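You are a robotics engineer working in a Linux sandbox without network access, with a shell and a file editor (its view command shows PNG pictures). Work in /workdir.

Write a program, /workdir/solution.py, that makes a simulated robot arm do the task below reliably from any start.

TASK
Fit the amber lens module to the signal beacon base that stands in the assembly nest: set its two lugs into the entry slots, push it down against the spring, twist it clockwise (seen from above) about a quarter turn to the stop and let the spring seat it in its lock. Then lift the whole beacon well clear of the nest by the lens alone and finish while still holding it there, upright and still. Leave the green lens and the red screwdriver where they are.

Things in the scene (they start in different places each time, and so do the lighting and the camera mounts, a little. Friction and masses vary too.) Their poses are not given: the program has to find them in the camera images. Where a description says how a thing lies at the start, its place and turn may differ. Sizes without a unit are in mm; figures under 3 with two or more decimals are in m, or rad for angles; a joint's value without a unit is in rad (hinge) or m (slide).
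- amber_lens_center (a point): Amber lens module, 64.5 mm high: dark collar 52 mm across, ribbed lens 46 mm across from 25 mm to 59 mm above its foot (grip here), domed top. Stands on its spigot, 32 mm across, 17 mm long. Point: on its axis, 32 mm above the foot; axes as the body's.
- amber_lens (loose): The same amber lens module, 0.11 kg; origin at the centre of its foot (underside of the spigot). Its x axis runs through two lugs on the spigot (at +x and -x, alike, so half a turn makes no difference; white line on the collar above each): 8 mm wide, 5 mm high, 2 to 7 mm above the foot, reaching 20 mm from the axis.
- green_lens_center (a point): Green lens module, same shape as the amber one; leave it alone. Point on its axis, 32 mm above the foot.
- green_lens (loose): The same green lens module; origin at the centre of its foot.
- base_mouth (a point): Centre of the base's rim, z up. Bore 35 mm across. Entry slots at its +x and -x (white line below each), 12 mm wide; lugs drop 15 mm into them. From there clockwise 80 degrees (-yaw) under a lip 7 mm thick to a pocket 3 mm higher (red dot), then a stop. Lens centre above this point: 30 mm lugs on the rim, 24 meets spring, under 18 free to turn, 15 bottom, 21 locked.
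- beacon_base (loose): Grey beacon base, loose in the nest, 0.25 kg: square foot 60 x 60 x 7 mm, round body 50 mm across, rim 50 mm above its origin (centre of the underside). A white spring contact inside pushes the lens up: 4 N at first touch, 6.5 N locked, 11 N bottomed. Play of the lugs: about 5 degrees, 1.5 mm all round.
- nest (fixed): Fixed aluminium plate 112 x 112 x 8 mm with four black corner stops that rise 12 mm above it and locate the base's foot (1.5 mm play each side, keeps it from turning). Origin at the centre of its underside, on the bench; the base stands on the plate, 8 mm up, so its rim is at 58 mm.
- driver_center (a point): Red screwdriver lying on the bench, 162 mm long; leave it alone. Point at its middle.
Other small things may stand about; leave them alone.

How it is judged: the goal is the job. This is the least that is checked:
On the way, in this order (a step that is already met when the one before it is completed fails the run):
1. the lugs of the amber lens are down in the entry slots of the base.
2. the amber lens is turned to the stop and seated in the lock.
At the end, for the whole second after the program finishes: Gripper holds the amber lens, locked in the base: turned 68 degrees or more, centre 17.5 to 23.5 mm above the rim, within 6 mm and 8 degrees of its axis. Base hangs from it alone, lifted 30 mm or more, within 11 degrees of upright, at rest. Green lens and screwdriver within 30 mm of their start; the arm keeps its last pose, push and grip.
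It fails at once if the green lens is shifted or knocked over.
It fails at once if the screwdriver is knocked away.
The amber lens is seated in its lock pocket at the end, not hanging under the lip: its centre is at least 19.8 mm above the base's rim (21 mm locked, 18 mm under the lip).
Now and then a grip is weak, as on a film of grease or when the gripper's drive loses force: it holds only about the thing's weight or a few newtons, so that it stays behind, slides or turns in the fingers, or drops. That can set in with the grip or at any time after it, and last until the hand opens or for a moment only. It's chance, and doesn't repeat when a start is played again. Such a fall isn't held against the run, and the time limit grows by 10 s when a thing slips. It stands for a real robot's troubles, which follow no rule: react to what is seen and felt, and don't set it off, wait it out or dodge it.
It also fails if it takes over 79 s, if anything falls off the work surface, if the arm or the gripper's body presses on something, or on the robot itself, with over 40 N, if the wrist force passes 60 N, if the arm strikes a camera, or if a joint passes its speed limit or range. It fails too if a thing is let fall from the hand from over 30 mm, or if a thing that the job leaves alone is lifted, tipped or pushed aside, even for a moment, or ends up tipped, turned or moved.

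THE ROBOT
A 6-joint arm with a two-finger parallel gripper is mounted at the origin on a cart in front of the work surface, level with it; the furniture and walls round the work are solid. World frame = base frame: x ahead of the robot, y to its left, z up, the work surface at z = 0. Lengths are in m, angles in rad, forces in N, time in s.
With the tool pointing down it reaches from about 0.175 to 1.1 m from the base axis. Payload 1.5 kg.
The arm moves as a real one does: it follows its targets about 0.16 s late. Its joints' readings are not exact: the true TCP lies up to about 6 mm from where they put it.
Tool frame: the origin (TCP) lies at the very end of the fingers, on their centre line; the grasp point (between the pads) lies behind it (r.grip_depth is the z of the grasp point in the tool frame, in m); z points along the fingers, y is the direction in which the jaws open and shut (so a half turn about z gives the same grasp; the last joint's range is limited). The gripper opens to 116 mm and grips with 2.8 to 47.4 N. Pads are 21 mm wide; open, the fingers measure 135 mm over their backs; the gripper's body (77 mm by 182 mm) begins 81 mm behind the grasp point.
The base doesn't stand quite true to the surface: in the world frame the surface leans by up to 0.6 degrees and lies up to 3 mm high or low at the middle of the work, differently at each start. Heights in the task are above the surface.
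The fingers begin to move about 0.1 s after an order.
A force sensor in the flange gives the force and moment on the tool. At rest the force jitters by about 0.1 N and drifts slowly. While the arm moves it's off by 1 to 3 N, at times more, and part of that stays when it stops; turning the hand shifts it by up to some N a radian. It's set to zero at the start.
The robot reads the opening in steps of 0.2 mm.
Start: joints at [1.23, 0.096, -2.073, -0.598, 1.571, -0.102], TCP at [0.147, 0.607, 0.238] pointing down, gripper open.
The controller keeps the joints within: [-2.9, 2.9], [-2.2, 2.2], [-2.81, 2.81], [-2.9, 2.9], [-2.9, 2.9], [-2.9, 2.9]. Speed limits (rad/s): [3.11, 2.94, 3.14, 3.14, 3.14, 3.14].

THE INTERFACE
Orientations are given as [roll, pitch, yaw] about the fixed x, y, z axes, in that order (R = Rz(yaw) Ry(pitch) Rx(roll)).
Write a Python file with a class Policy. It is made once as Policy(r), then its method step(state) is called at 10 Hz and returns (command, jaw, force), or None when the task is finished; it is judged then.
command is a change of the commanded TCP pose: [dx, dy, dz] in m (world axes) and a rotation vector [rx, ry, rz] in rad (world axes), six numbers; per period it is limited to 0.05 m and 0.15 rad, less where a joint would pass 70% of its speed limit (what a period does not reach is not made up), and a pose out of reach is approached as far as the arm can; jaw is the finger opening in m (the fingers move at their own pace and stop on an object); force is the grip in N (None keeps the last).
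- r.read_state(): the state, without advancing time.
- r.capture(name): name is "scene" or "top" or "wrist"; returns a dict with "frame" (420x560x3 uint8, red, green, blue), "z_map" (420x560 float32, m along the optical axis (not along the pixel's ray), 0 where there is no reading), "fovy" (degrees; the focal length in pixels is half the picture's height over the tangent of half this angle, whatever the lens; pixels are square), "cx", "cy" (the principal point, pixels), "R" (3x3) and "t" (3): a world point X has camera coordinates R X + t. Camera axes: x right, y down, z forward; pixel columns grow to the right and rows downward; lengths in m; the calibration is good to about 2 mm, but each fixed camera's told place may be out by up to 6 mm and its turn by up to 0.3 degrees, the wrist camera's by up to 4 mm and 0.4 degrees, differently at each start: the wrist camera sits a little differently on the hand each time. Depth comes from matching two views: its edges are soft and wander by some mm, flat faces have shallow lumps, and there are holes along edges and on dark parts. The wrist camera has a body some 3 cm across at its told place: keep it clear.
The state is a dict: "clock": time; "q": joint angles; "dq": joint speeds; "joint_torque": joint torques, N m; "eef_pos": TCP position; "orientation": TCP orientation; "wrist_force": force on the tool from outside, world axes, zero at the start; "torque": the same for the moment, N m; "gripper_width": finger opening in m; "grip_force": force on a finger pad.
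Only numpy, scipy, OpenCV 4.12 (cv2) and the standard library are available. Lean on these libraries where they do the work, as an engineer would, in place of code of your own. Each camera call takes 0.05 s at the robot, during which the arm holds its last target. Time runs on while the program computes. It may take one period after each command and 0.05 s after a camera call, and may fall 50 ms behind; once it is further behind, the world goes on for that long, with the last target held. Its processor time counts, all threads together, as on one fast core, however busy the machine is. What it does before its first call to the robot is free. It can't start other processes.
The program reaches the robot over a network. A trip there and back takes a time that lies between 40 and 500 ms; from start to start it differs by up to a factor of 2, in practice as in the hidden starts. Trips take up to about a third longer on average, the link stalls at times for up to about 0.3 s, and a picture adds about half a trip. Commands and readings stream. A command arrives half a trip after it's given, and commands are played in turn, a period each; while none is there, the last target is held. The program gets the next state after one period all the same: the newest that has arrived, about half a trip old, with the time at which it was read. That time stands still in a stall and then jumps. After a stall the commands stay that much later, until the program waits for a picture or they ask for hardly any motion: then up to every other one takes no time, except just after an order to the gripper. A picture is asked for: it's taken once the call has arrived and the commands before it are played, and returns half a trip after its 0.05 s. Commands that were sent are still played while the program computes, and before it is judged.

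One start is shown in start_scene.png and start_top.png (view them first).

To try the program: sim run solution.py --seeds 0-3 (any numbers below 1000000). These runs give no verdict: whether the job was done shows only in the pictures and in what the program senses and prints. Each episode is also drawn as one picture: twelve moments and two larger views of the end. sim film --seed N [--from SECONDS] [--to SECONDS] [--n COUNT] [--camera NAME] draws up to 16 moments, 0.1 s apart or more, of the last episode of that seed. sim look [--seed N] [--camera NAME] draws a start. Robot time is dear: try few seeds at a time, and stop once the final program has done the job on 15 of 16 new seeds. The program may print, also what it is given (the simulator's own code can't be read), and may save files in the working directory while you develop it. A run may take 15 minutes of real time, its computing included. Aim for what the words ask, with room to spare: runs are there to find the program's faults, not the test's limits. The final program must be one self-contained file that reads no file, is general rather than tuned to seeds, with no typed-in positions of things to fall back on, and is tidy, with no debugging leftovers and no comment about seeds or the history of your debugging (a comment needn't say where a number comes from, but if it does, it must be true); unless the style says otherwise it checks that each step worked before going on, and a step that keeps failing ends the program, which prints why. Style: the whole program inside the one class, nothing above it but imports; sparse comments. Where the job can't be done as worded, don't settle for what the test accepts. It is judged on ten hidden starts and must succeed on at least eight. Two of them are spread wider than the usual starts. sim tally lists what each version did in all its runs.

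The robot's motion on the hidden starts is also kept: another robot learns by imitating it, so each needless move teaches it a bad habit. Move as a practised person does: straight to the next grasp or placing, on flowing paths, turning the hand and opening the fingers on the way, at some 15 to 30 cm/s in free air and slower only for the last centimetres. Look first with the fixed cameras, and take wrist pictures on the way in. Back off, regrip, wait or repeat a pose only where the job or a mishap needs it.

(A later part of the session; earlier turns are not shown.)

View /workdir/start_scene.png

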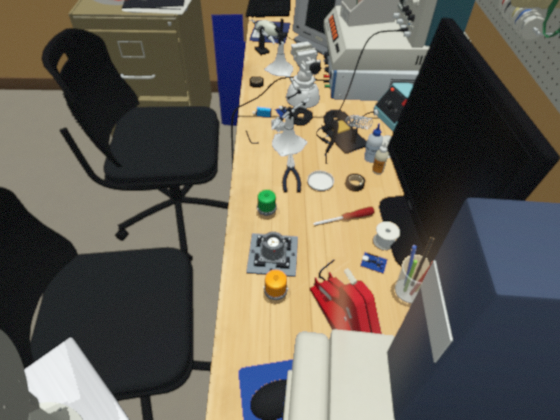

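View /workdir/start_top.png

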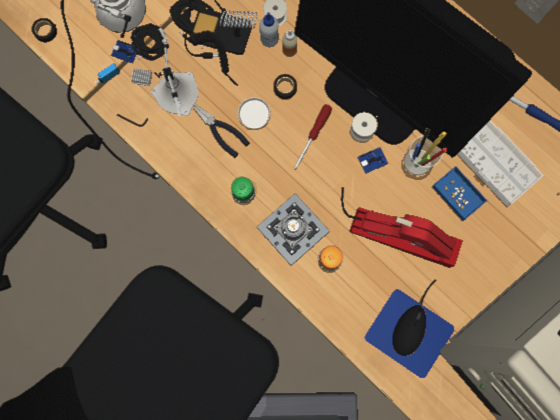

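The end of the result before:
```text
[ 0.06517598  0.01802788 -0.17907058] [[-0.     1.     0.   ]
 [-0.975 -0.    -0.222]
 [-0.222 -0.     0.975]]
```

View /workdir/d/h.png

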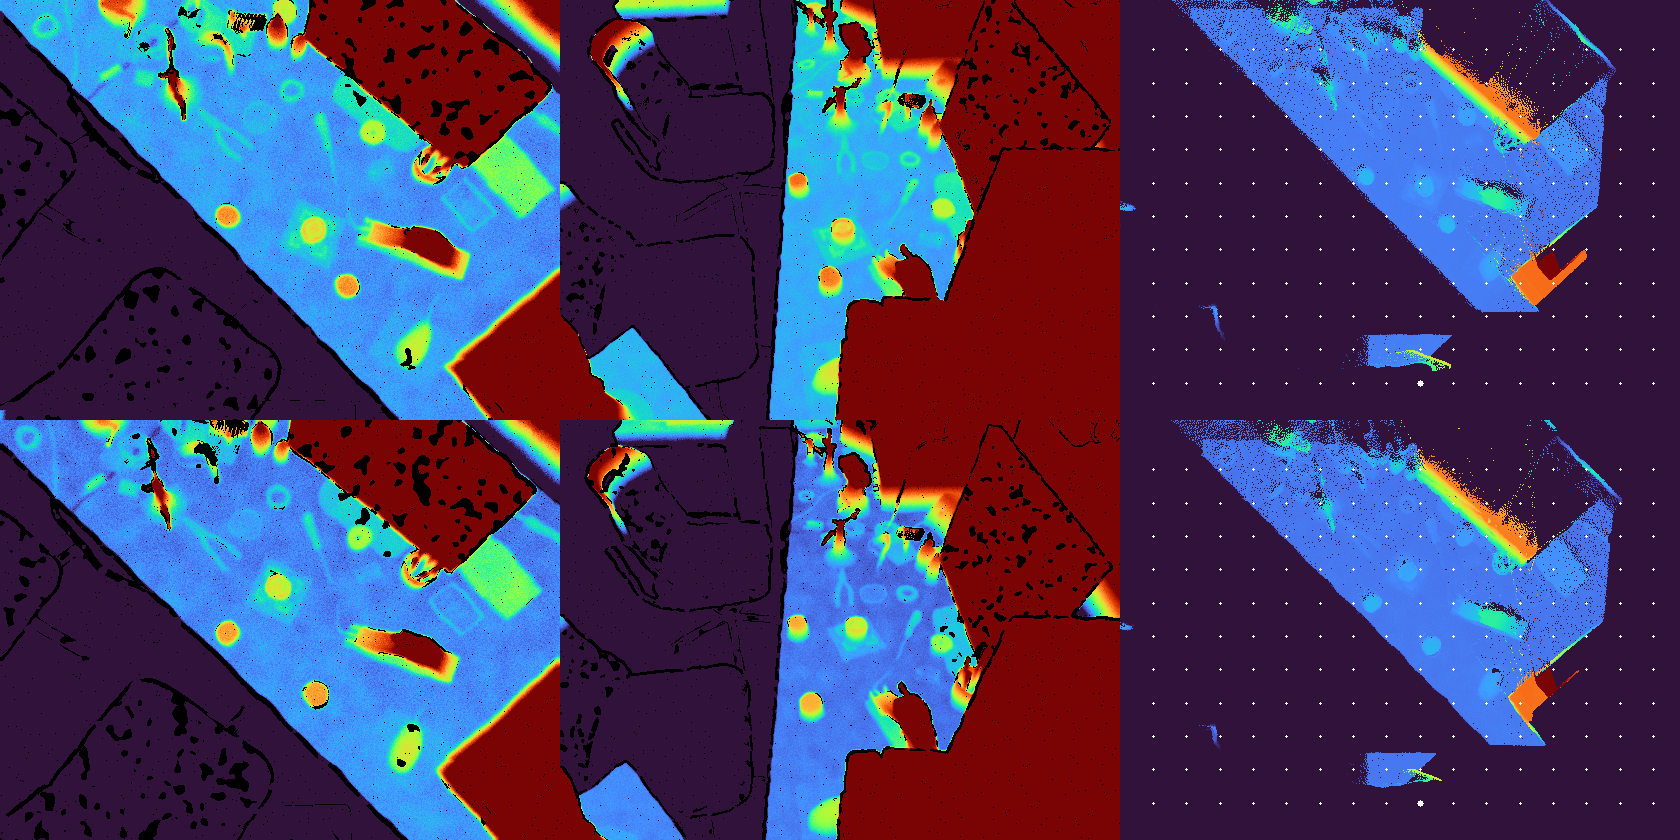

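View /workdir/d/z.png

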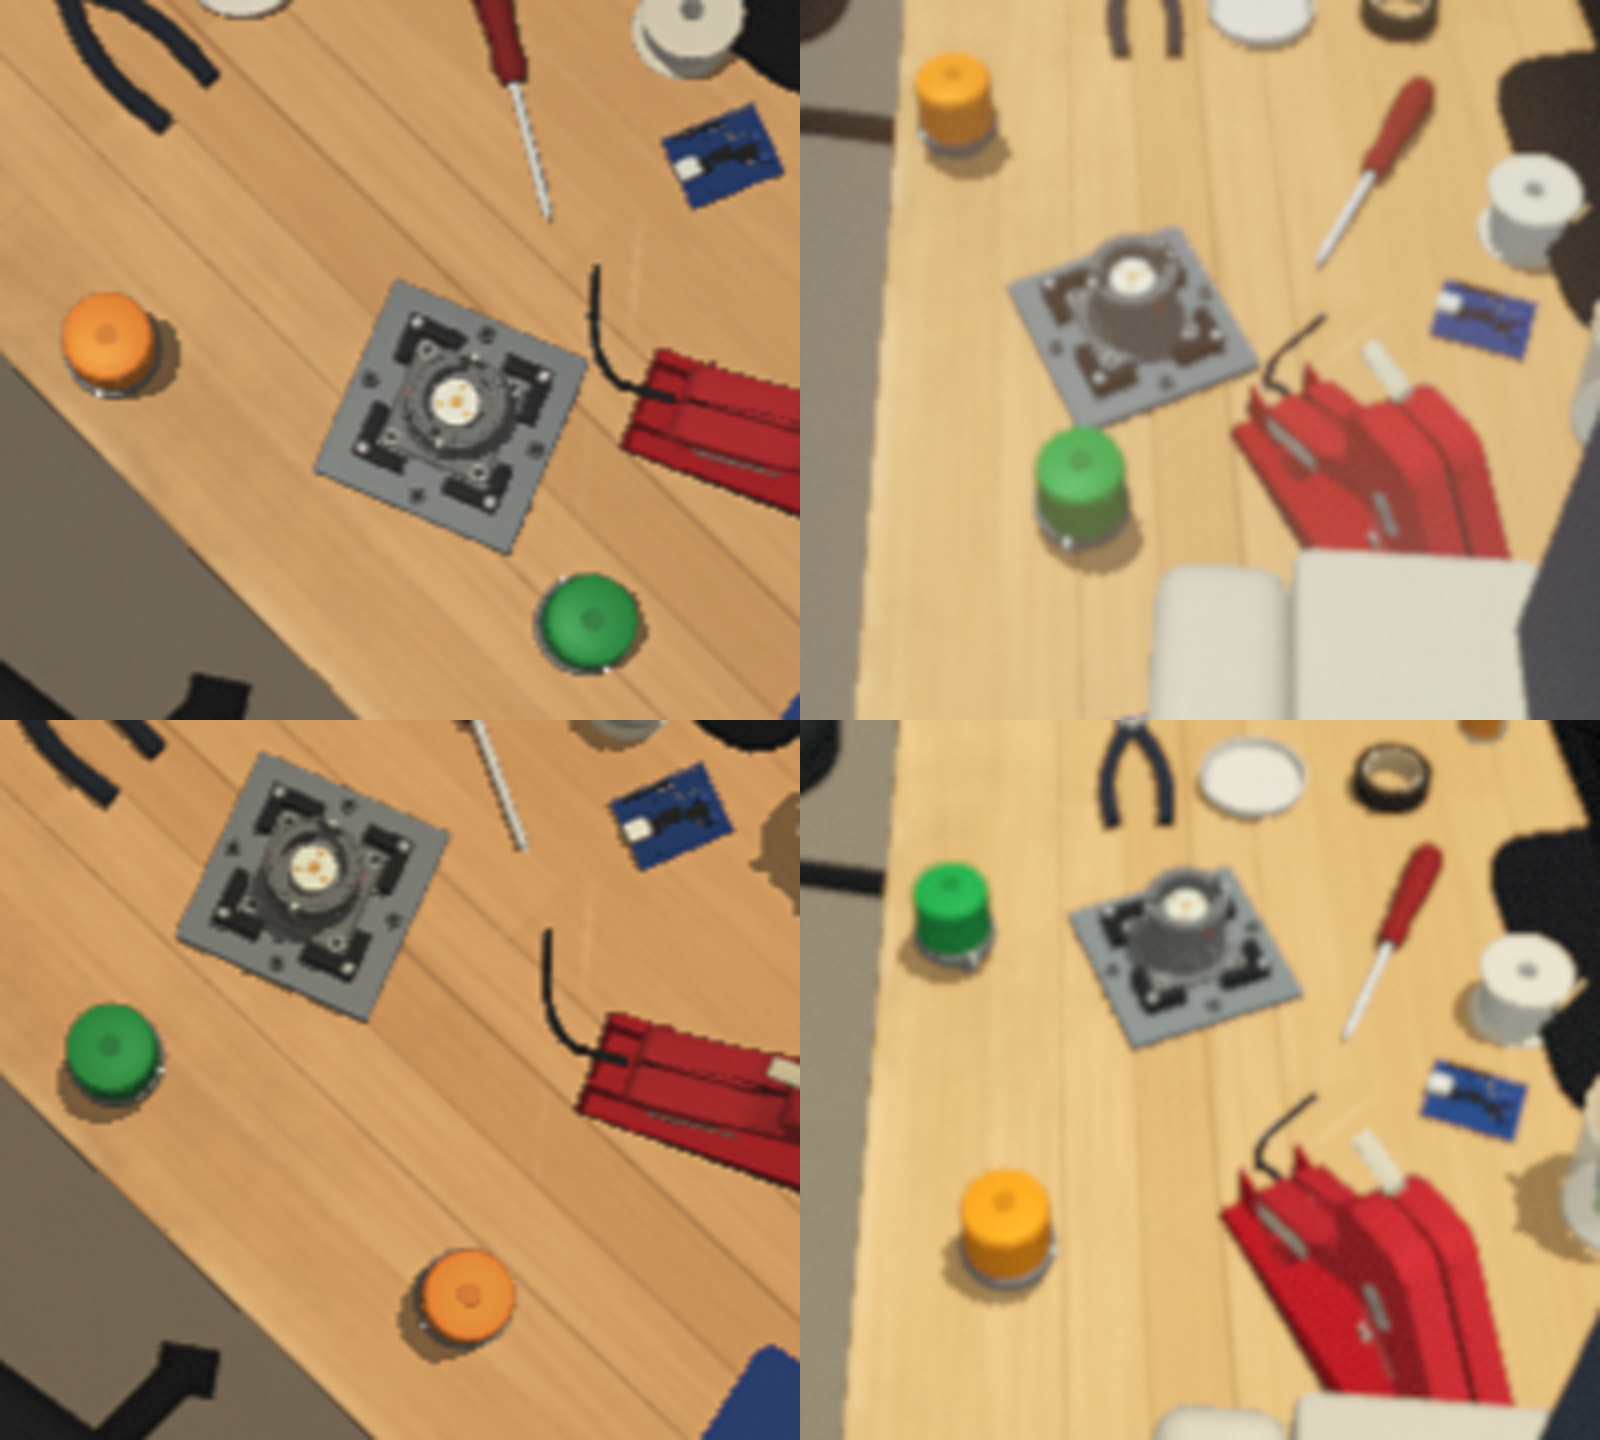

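```bash
cd /workdir; cat > u.py <<'E'
import pickle,cv2,numpy as np
from scipy.spatial.transform import Rotation as Ro
def cloud(c):
    f=210/np.tan(np.radians(c['fovy'])/2); v,u=np.mgrid[:420,:560]; z=c['z_map']
    P=np.stack([(u-c['cx'])/f*z,(v-c['cy'])/f*z,z],-1)
    return (P-c['t'])@np.array(c['R'])
def cm(a,lo,hi): return cv2.applyColorMap(np.clip((a-lo)/(hi-lo)*255,0,255).astype('u1'),cv2.COLORMAP_TURBO)
def up(a,k): return cv2.resize(np.ascontiguousarray(a),None,fx=k,fy=k,interpolation=cv2.INTER_CUBIC)
def load(p): return pickle.load(open(p,'rb'))
E
cat > v.py <<'E'
from u import *
D=[load(f'd/p{i}.pkl') for i in range(6)]
rows=[]
for d in D:
    c=d['wrist']; st=d['st'];Rt=Ro.from_euler('xyz',st['orientation']).as_matrix()
    P=(cloud(c)-st['eef_pos'])@Rt
    h=cm(P[...,0],-.015,.02);h[c['z_map']==0]=0;h[c['z_map']>.3]=255
    rows.append(np.hstack([up(c['frame'][220:,:,::-1],1.5),up(h[220:],1.5)]))
cv2.imwrite('d/z.png',np.vstack(rows))
c=D[0]['top'];P=cloud(c);print(P[215:265,355:470,2].max())
E
python3 v.py
```

View /workdir/d/z.png

```text
1.3616637529322335
```

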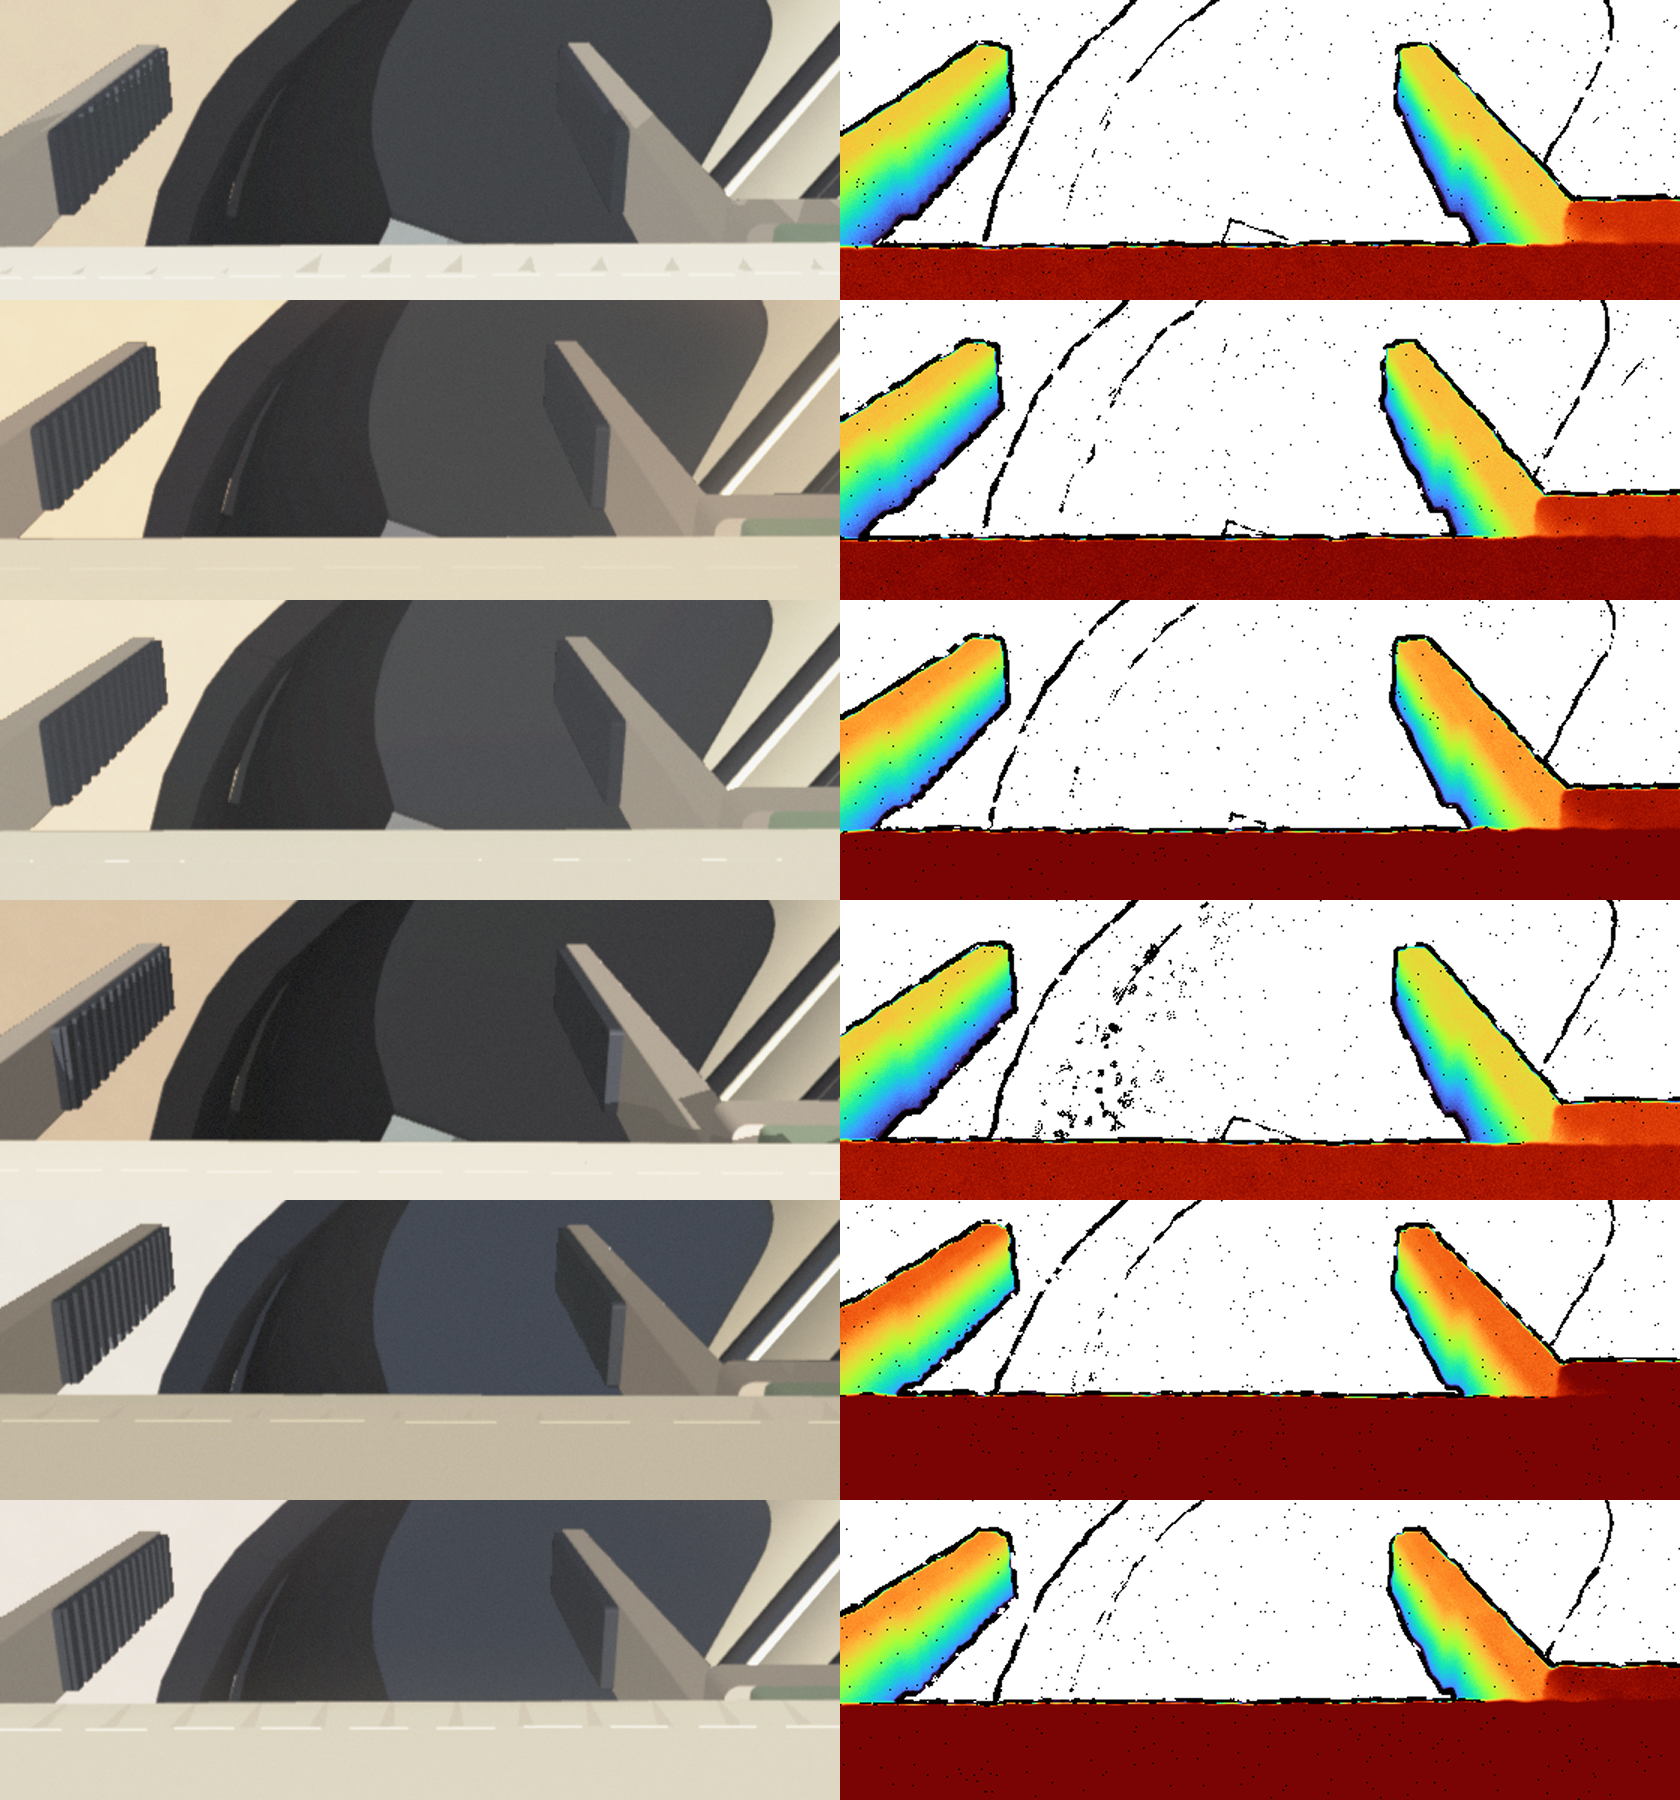

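```bash
cd /workdir; cat > v.py <<'E'
from u import *
D=[load(f'd/p{i}.pkl') for i in range(6)]
im=np.full((900,1600,3),255,'u1')
for n,d in enumerate(D):
    c=d['wrist']; st=d['st'];Rt=Ro.from_euler('xyz',st['orientation']).as_matrix()
    P=(cloud(c)-st['eef_pos'])@Rt*1000
    Q=P[(c['z_map']>0)&(c['z_map']<.22)]
    out=[]
    for s in(-1,1):
        F=Q[(Q[:,1]*s>40)&(Q[:,2]>-45)]
        top=np.percentile(F[:,0],75)
        face=F[(F[:,2]<-8)&(F[:,2]>-35)]
        yi=np.median(face[np.abs(face[:,0]-top+10)<5,1])
        xs=face[(s*(face[:,1]-yi)>3.5)]
        tip=F[(F[:,0]>top-4)]
        out+=[np.median(xs[:,0]),len(xs),yi,np.percentile(tip[:,2],99)]
        if n<2:
          for p in F: 
            cv2.circle(im,(int(100+n*800+(s+1)*200+(p[1]-s*55)*8),int(200-p[0]*8)),0,(0,0,0)); cv2.circle(im,(int(100+n*800+(s+1)*200+(p[0])*8),int(450-p[2]*8)),0,(0,0,0))
    print(np.round(out,2),'w',out[6]-out[2], 'mid',(out[6]+out[2])/2)
cv2.imwrite('d/z.png',im)
c=D[0]['top'];P=cloud(c);P[c['z_map']==0]=0;print(P[215:265,355:470,2].max())
for d in D:
  c=d['top'];P=cloud(c);m=(c['z_map']>0)&(abs(P[...,2])<.012)&(P[...,0]>.35)&(P[...,0]<.8)&(abs(P[...,1])<.25)
  Q=P[m];print(np.linalg.lstsq(np.c_[Q[:,:2]-[.55,0],np.ones(len(Q))],Q[:,2],rcond=None)[0])
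E
python3 v.py
```

View /workdir/d/z.png

```text
[ 7.160e+00  3.810e+02 -5.817e+01 -5.500e-01  7.430e+00  3.610e+02
  5.752e+01  2.200e-01] w 115.69556665858612 mid -0.32607486911157935
[ 7.940e+00  3.630e+02 -6.207e+01  1.100e-01  8.170e+00  3.580e+02
  5.348e+01 -7.100e-01] w 115.54766691499475 mid -4.291209804599706
[ 9.620e+00  3.660e+02 -5.914e+01  5.000e-02  9.780e+00  3.680e+02
  5.618e+01 -2.220e+00] w 115.3236192565445 mid -1.4815183109305927
[ 6.860e+00  3.540e+02 -5.873e+01  1.000e+00  6.440e+00  3.700e+02
  5.679e+01  7.000e-02] w 115.52620309934824 mid -0.971607113000136
[ 12.76 316.   -58.45   1.55  12.5  340.    57.07   0.39] w 115.52433835367343 mid -0.690272366025674
[ 10.14 350.   -59.15   4.13  10.94 348.    56.07   4.5 ] w 115.21477188963834 mid -1.5403584525716951
0.16644215053378267
[-0.00022704  0.00549065  0.00414102]
[-6.49096463e-03 -9.81826453e-05  2.42078941e-03]
[ 0.0071709  -0.00376239  0.00224681]
[0.00418735 0.00718956 0.00419158]
[-0.00171566  0.00617321 -0.00334064]
[-0.00110888 -0.00563442 -0.00240044]
```

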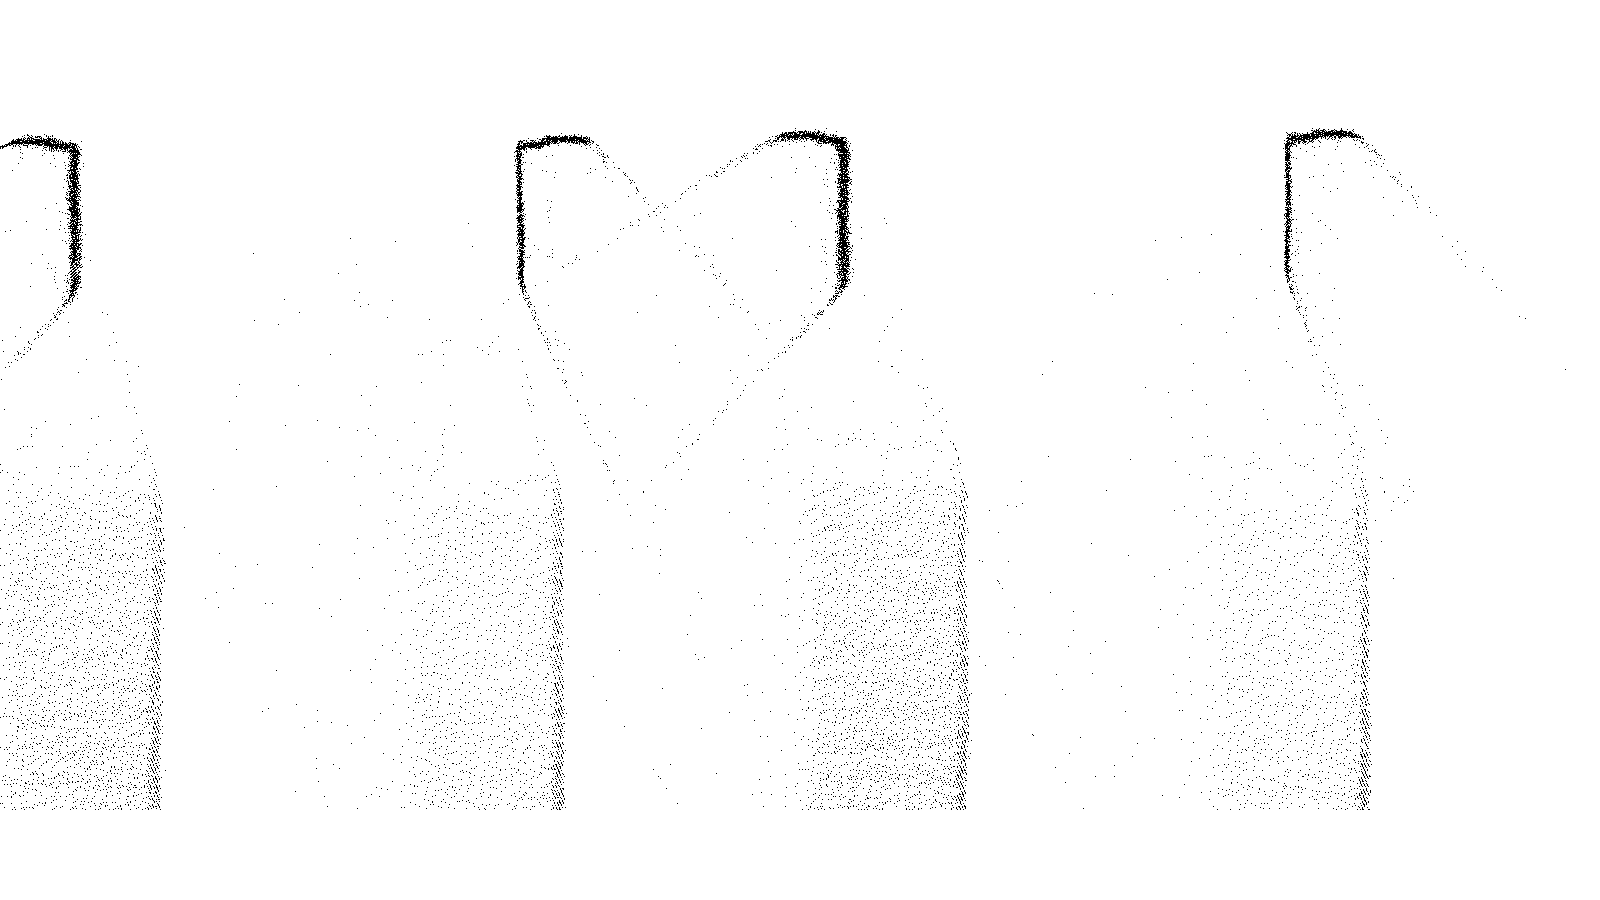

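```bash
cd /workdir; cat > probe2.py <<'E'
import numpy as np, pickle, os, cv2
from scipy.spatial.transform import Rotation as Ro
def cloud(c):
    f=210/np.tan(np.radians(c['fovy'])/2); v,u=np.mgrid[:420,:560]; z=c['z_map']
    P=np.stack([(u-c['cx'])/f*z,(v-c['cy'])/f*z,z],-1)
    return (P-c['t'])@np.array(c['R'])
def coarse(c):
    P=cloud(c); ok=c['z_map']>0
    m=(ok&(P[...,2]>.04)).astype('u1'); m=cv2.morphologyEx(m,cv2.MORPH_CLOSE,np.ones((3,3)))
    n,L=cv2.connectedComponents(m); hsv=cv2.cvtColor(c['frame'],cv2.COLOR_RGB2HSV); A=B=None
    for i in range(1,n):
        k=(L==i)&ok
        if not 200<k.sum()<900: continue
        p=P[k]; h=np.median(hsv[k],0); z=np.percentile(p[:,2],80); xy=p[:,:2].mean(0)
        if z>.08 or xy[0]>.75 or abs(xy[1])>.3 or xy[0]<.4: continue
        if h[1]>150 and 8<h[0]<28: A=xy
        if h[1]<80 and h[2]<160 and z>.045: B=xy
    return A,B
class Policy:
    def __init__(s,r): s.r=r; s.g=None; s.log=[]; s.pics=[]; s.jaw=.116; s.f=40
    def step(s,st):
        s.st=st
        if s.g is None:
            s.p=st['eef_pos'].copy(); s.R=Ro.from_euler('xyz',st['orientation']); s.yaw=st['orientation'][2]; s.g=s.main()
        o=next(s.g,None); s.log.append((st,s.p.copy(),s.yaw))
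        if o is None: pickle.dump((s.pics,s.log),open('d/q%d.pkl'%len([f for f in os.listdir('d') if f[0]=='q']),'wb'))
        return o
    def cmd(s,p,yaw):
        R=Ro.from_euler('xyz',[np.pi,0,yaw]); c=np.r_[p-s.p,(R*s.R.inv()).as_rotvec()]; s.p=np.array(p);s.R=R;s.yaw=yaw
        return c,s.jaw,s.f
    def go(s,p,yaw,v=.25,w=1.):
        p=np.array(p);p0=s.p.copy();y0=s.yaw; n=int(max(np.linalg.norm(p-p0)/v,abs(yaw-y0)/w)*15)+3
        for i in range(1,n+1):
            u=i/n;u=u*u*(3-2*u); yield s.cmd(p0+(p-p0)*u,y0+(yaw-y0)*u)
    def wait(s,n):
        for i in range(n): yield s.cmd(s.p,s.yaw)
    def pic(s,n='wrist'):
        c=s.r.capture(n); c['st']=s.r.read_state(); c['cmd']=(s.p.copy(),s.yaw); s.pics.append(c); return c
    def main(s):
        A,B=coarse(s.pic('top')); print(A,B); s.pic('scene')
        yield from s.go([*A,.12],.3); s.pic(); yield from s.wait(5); s.pic()
        yield from s.go([*A,.085],-1.3); yield from s.wait(5); s.pic()
        yield from s.go([*A,.085],1.85); yield from s.wait(5); s.pic()
        yield from s.go([*A,.085],.3); yield from s.wait(5); s.pic()
        yield from s.go([*A,.03],.3); yield from s.wait(5); s.pic()
        s.jaw=0.03; yield from s.wait(15); s.pic()
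        yield from s.go([*A,.12],.3); s.pic()
        yield from s.go([B[0]-.06,B[1],.11],0); s.pic(); yield from s.wait(5); s.pic()
        yield from s.go([B[0],B[1]+.06,.11],0); yield from s.wait(5); s.pic()
        yield from s.go([B[0],B[1],.105],0); yield from s.wait(5); s.pic()
E
sim run probe2.py --seeds 0-1; cat > v.py <<'E'
from u import *
for k in (0,1):
  pics,log=load(f'd/q{k}.pkl')
  im=[c['frame'][:,:,::-1] for c in pics[2:]]
  cv2.imwrite(f'd/z{k}.png',np.vstack([np.hstack(im[i:i+3]) for i in (0,3,6,9)]))
E
python3 v.py
```

View /workdir/d/z0.png

View /workdir/d/z1.png

```text
seed 0: ran (30.87 s, 0.05 s of it while the program computed)
  peaks (forces smoothed over 0.04 s; joint_speed as a share of its limit): {'wrist_N': 2.4, 'joint_speed': 0.3}
  printed:
    [0.62021555 0.16201958] [ 0.59339238 -0.01315928]
seed 1: ran (31.62 s)
  peaks (forces smoothed over 0.04 s; joint_speed as a share of its limit): {'wrist_N': 1.91, 'joint_speed': 0.3}
  printed:
    [ 0.46975088 -0.03052688] [0.69119926 0.04100256]
seed 0 drawn, picture: /workdir/pics/film_8_0.png
seed 1 drawn, picture: /workdir/pics/film_8_1.png
2 run
```

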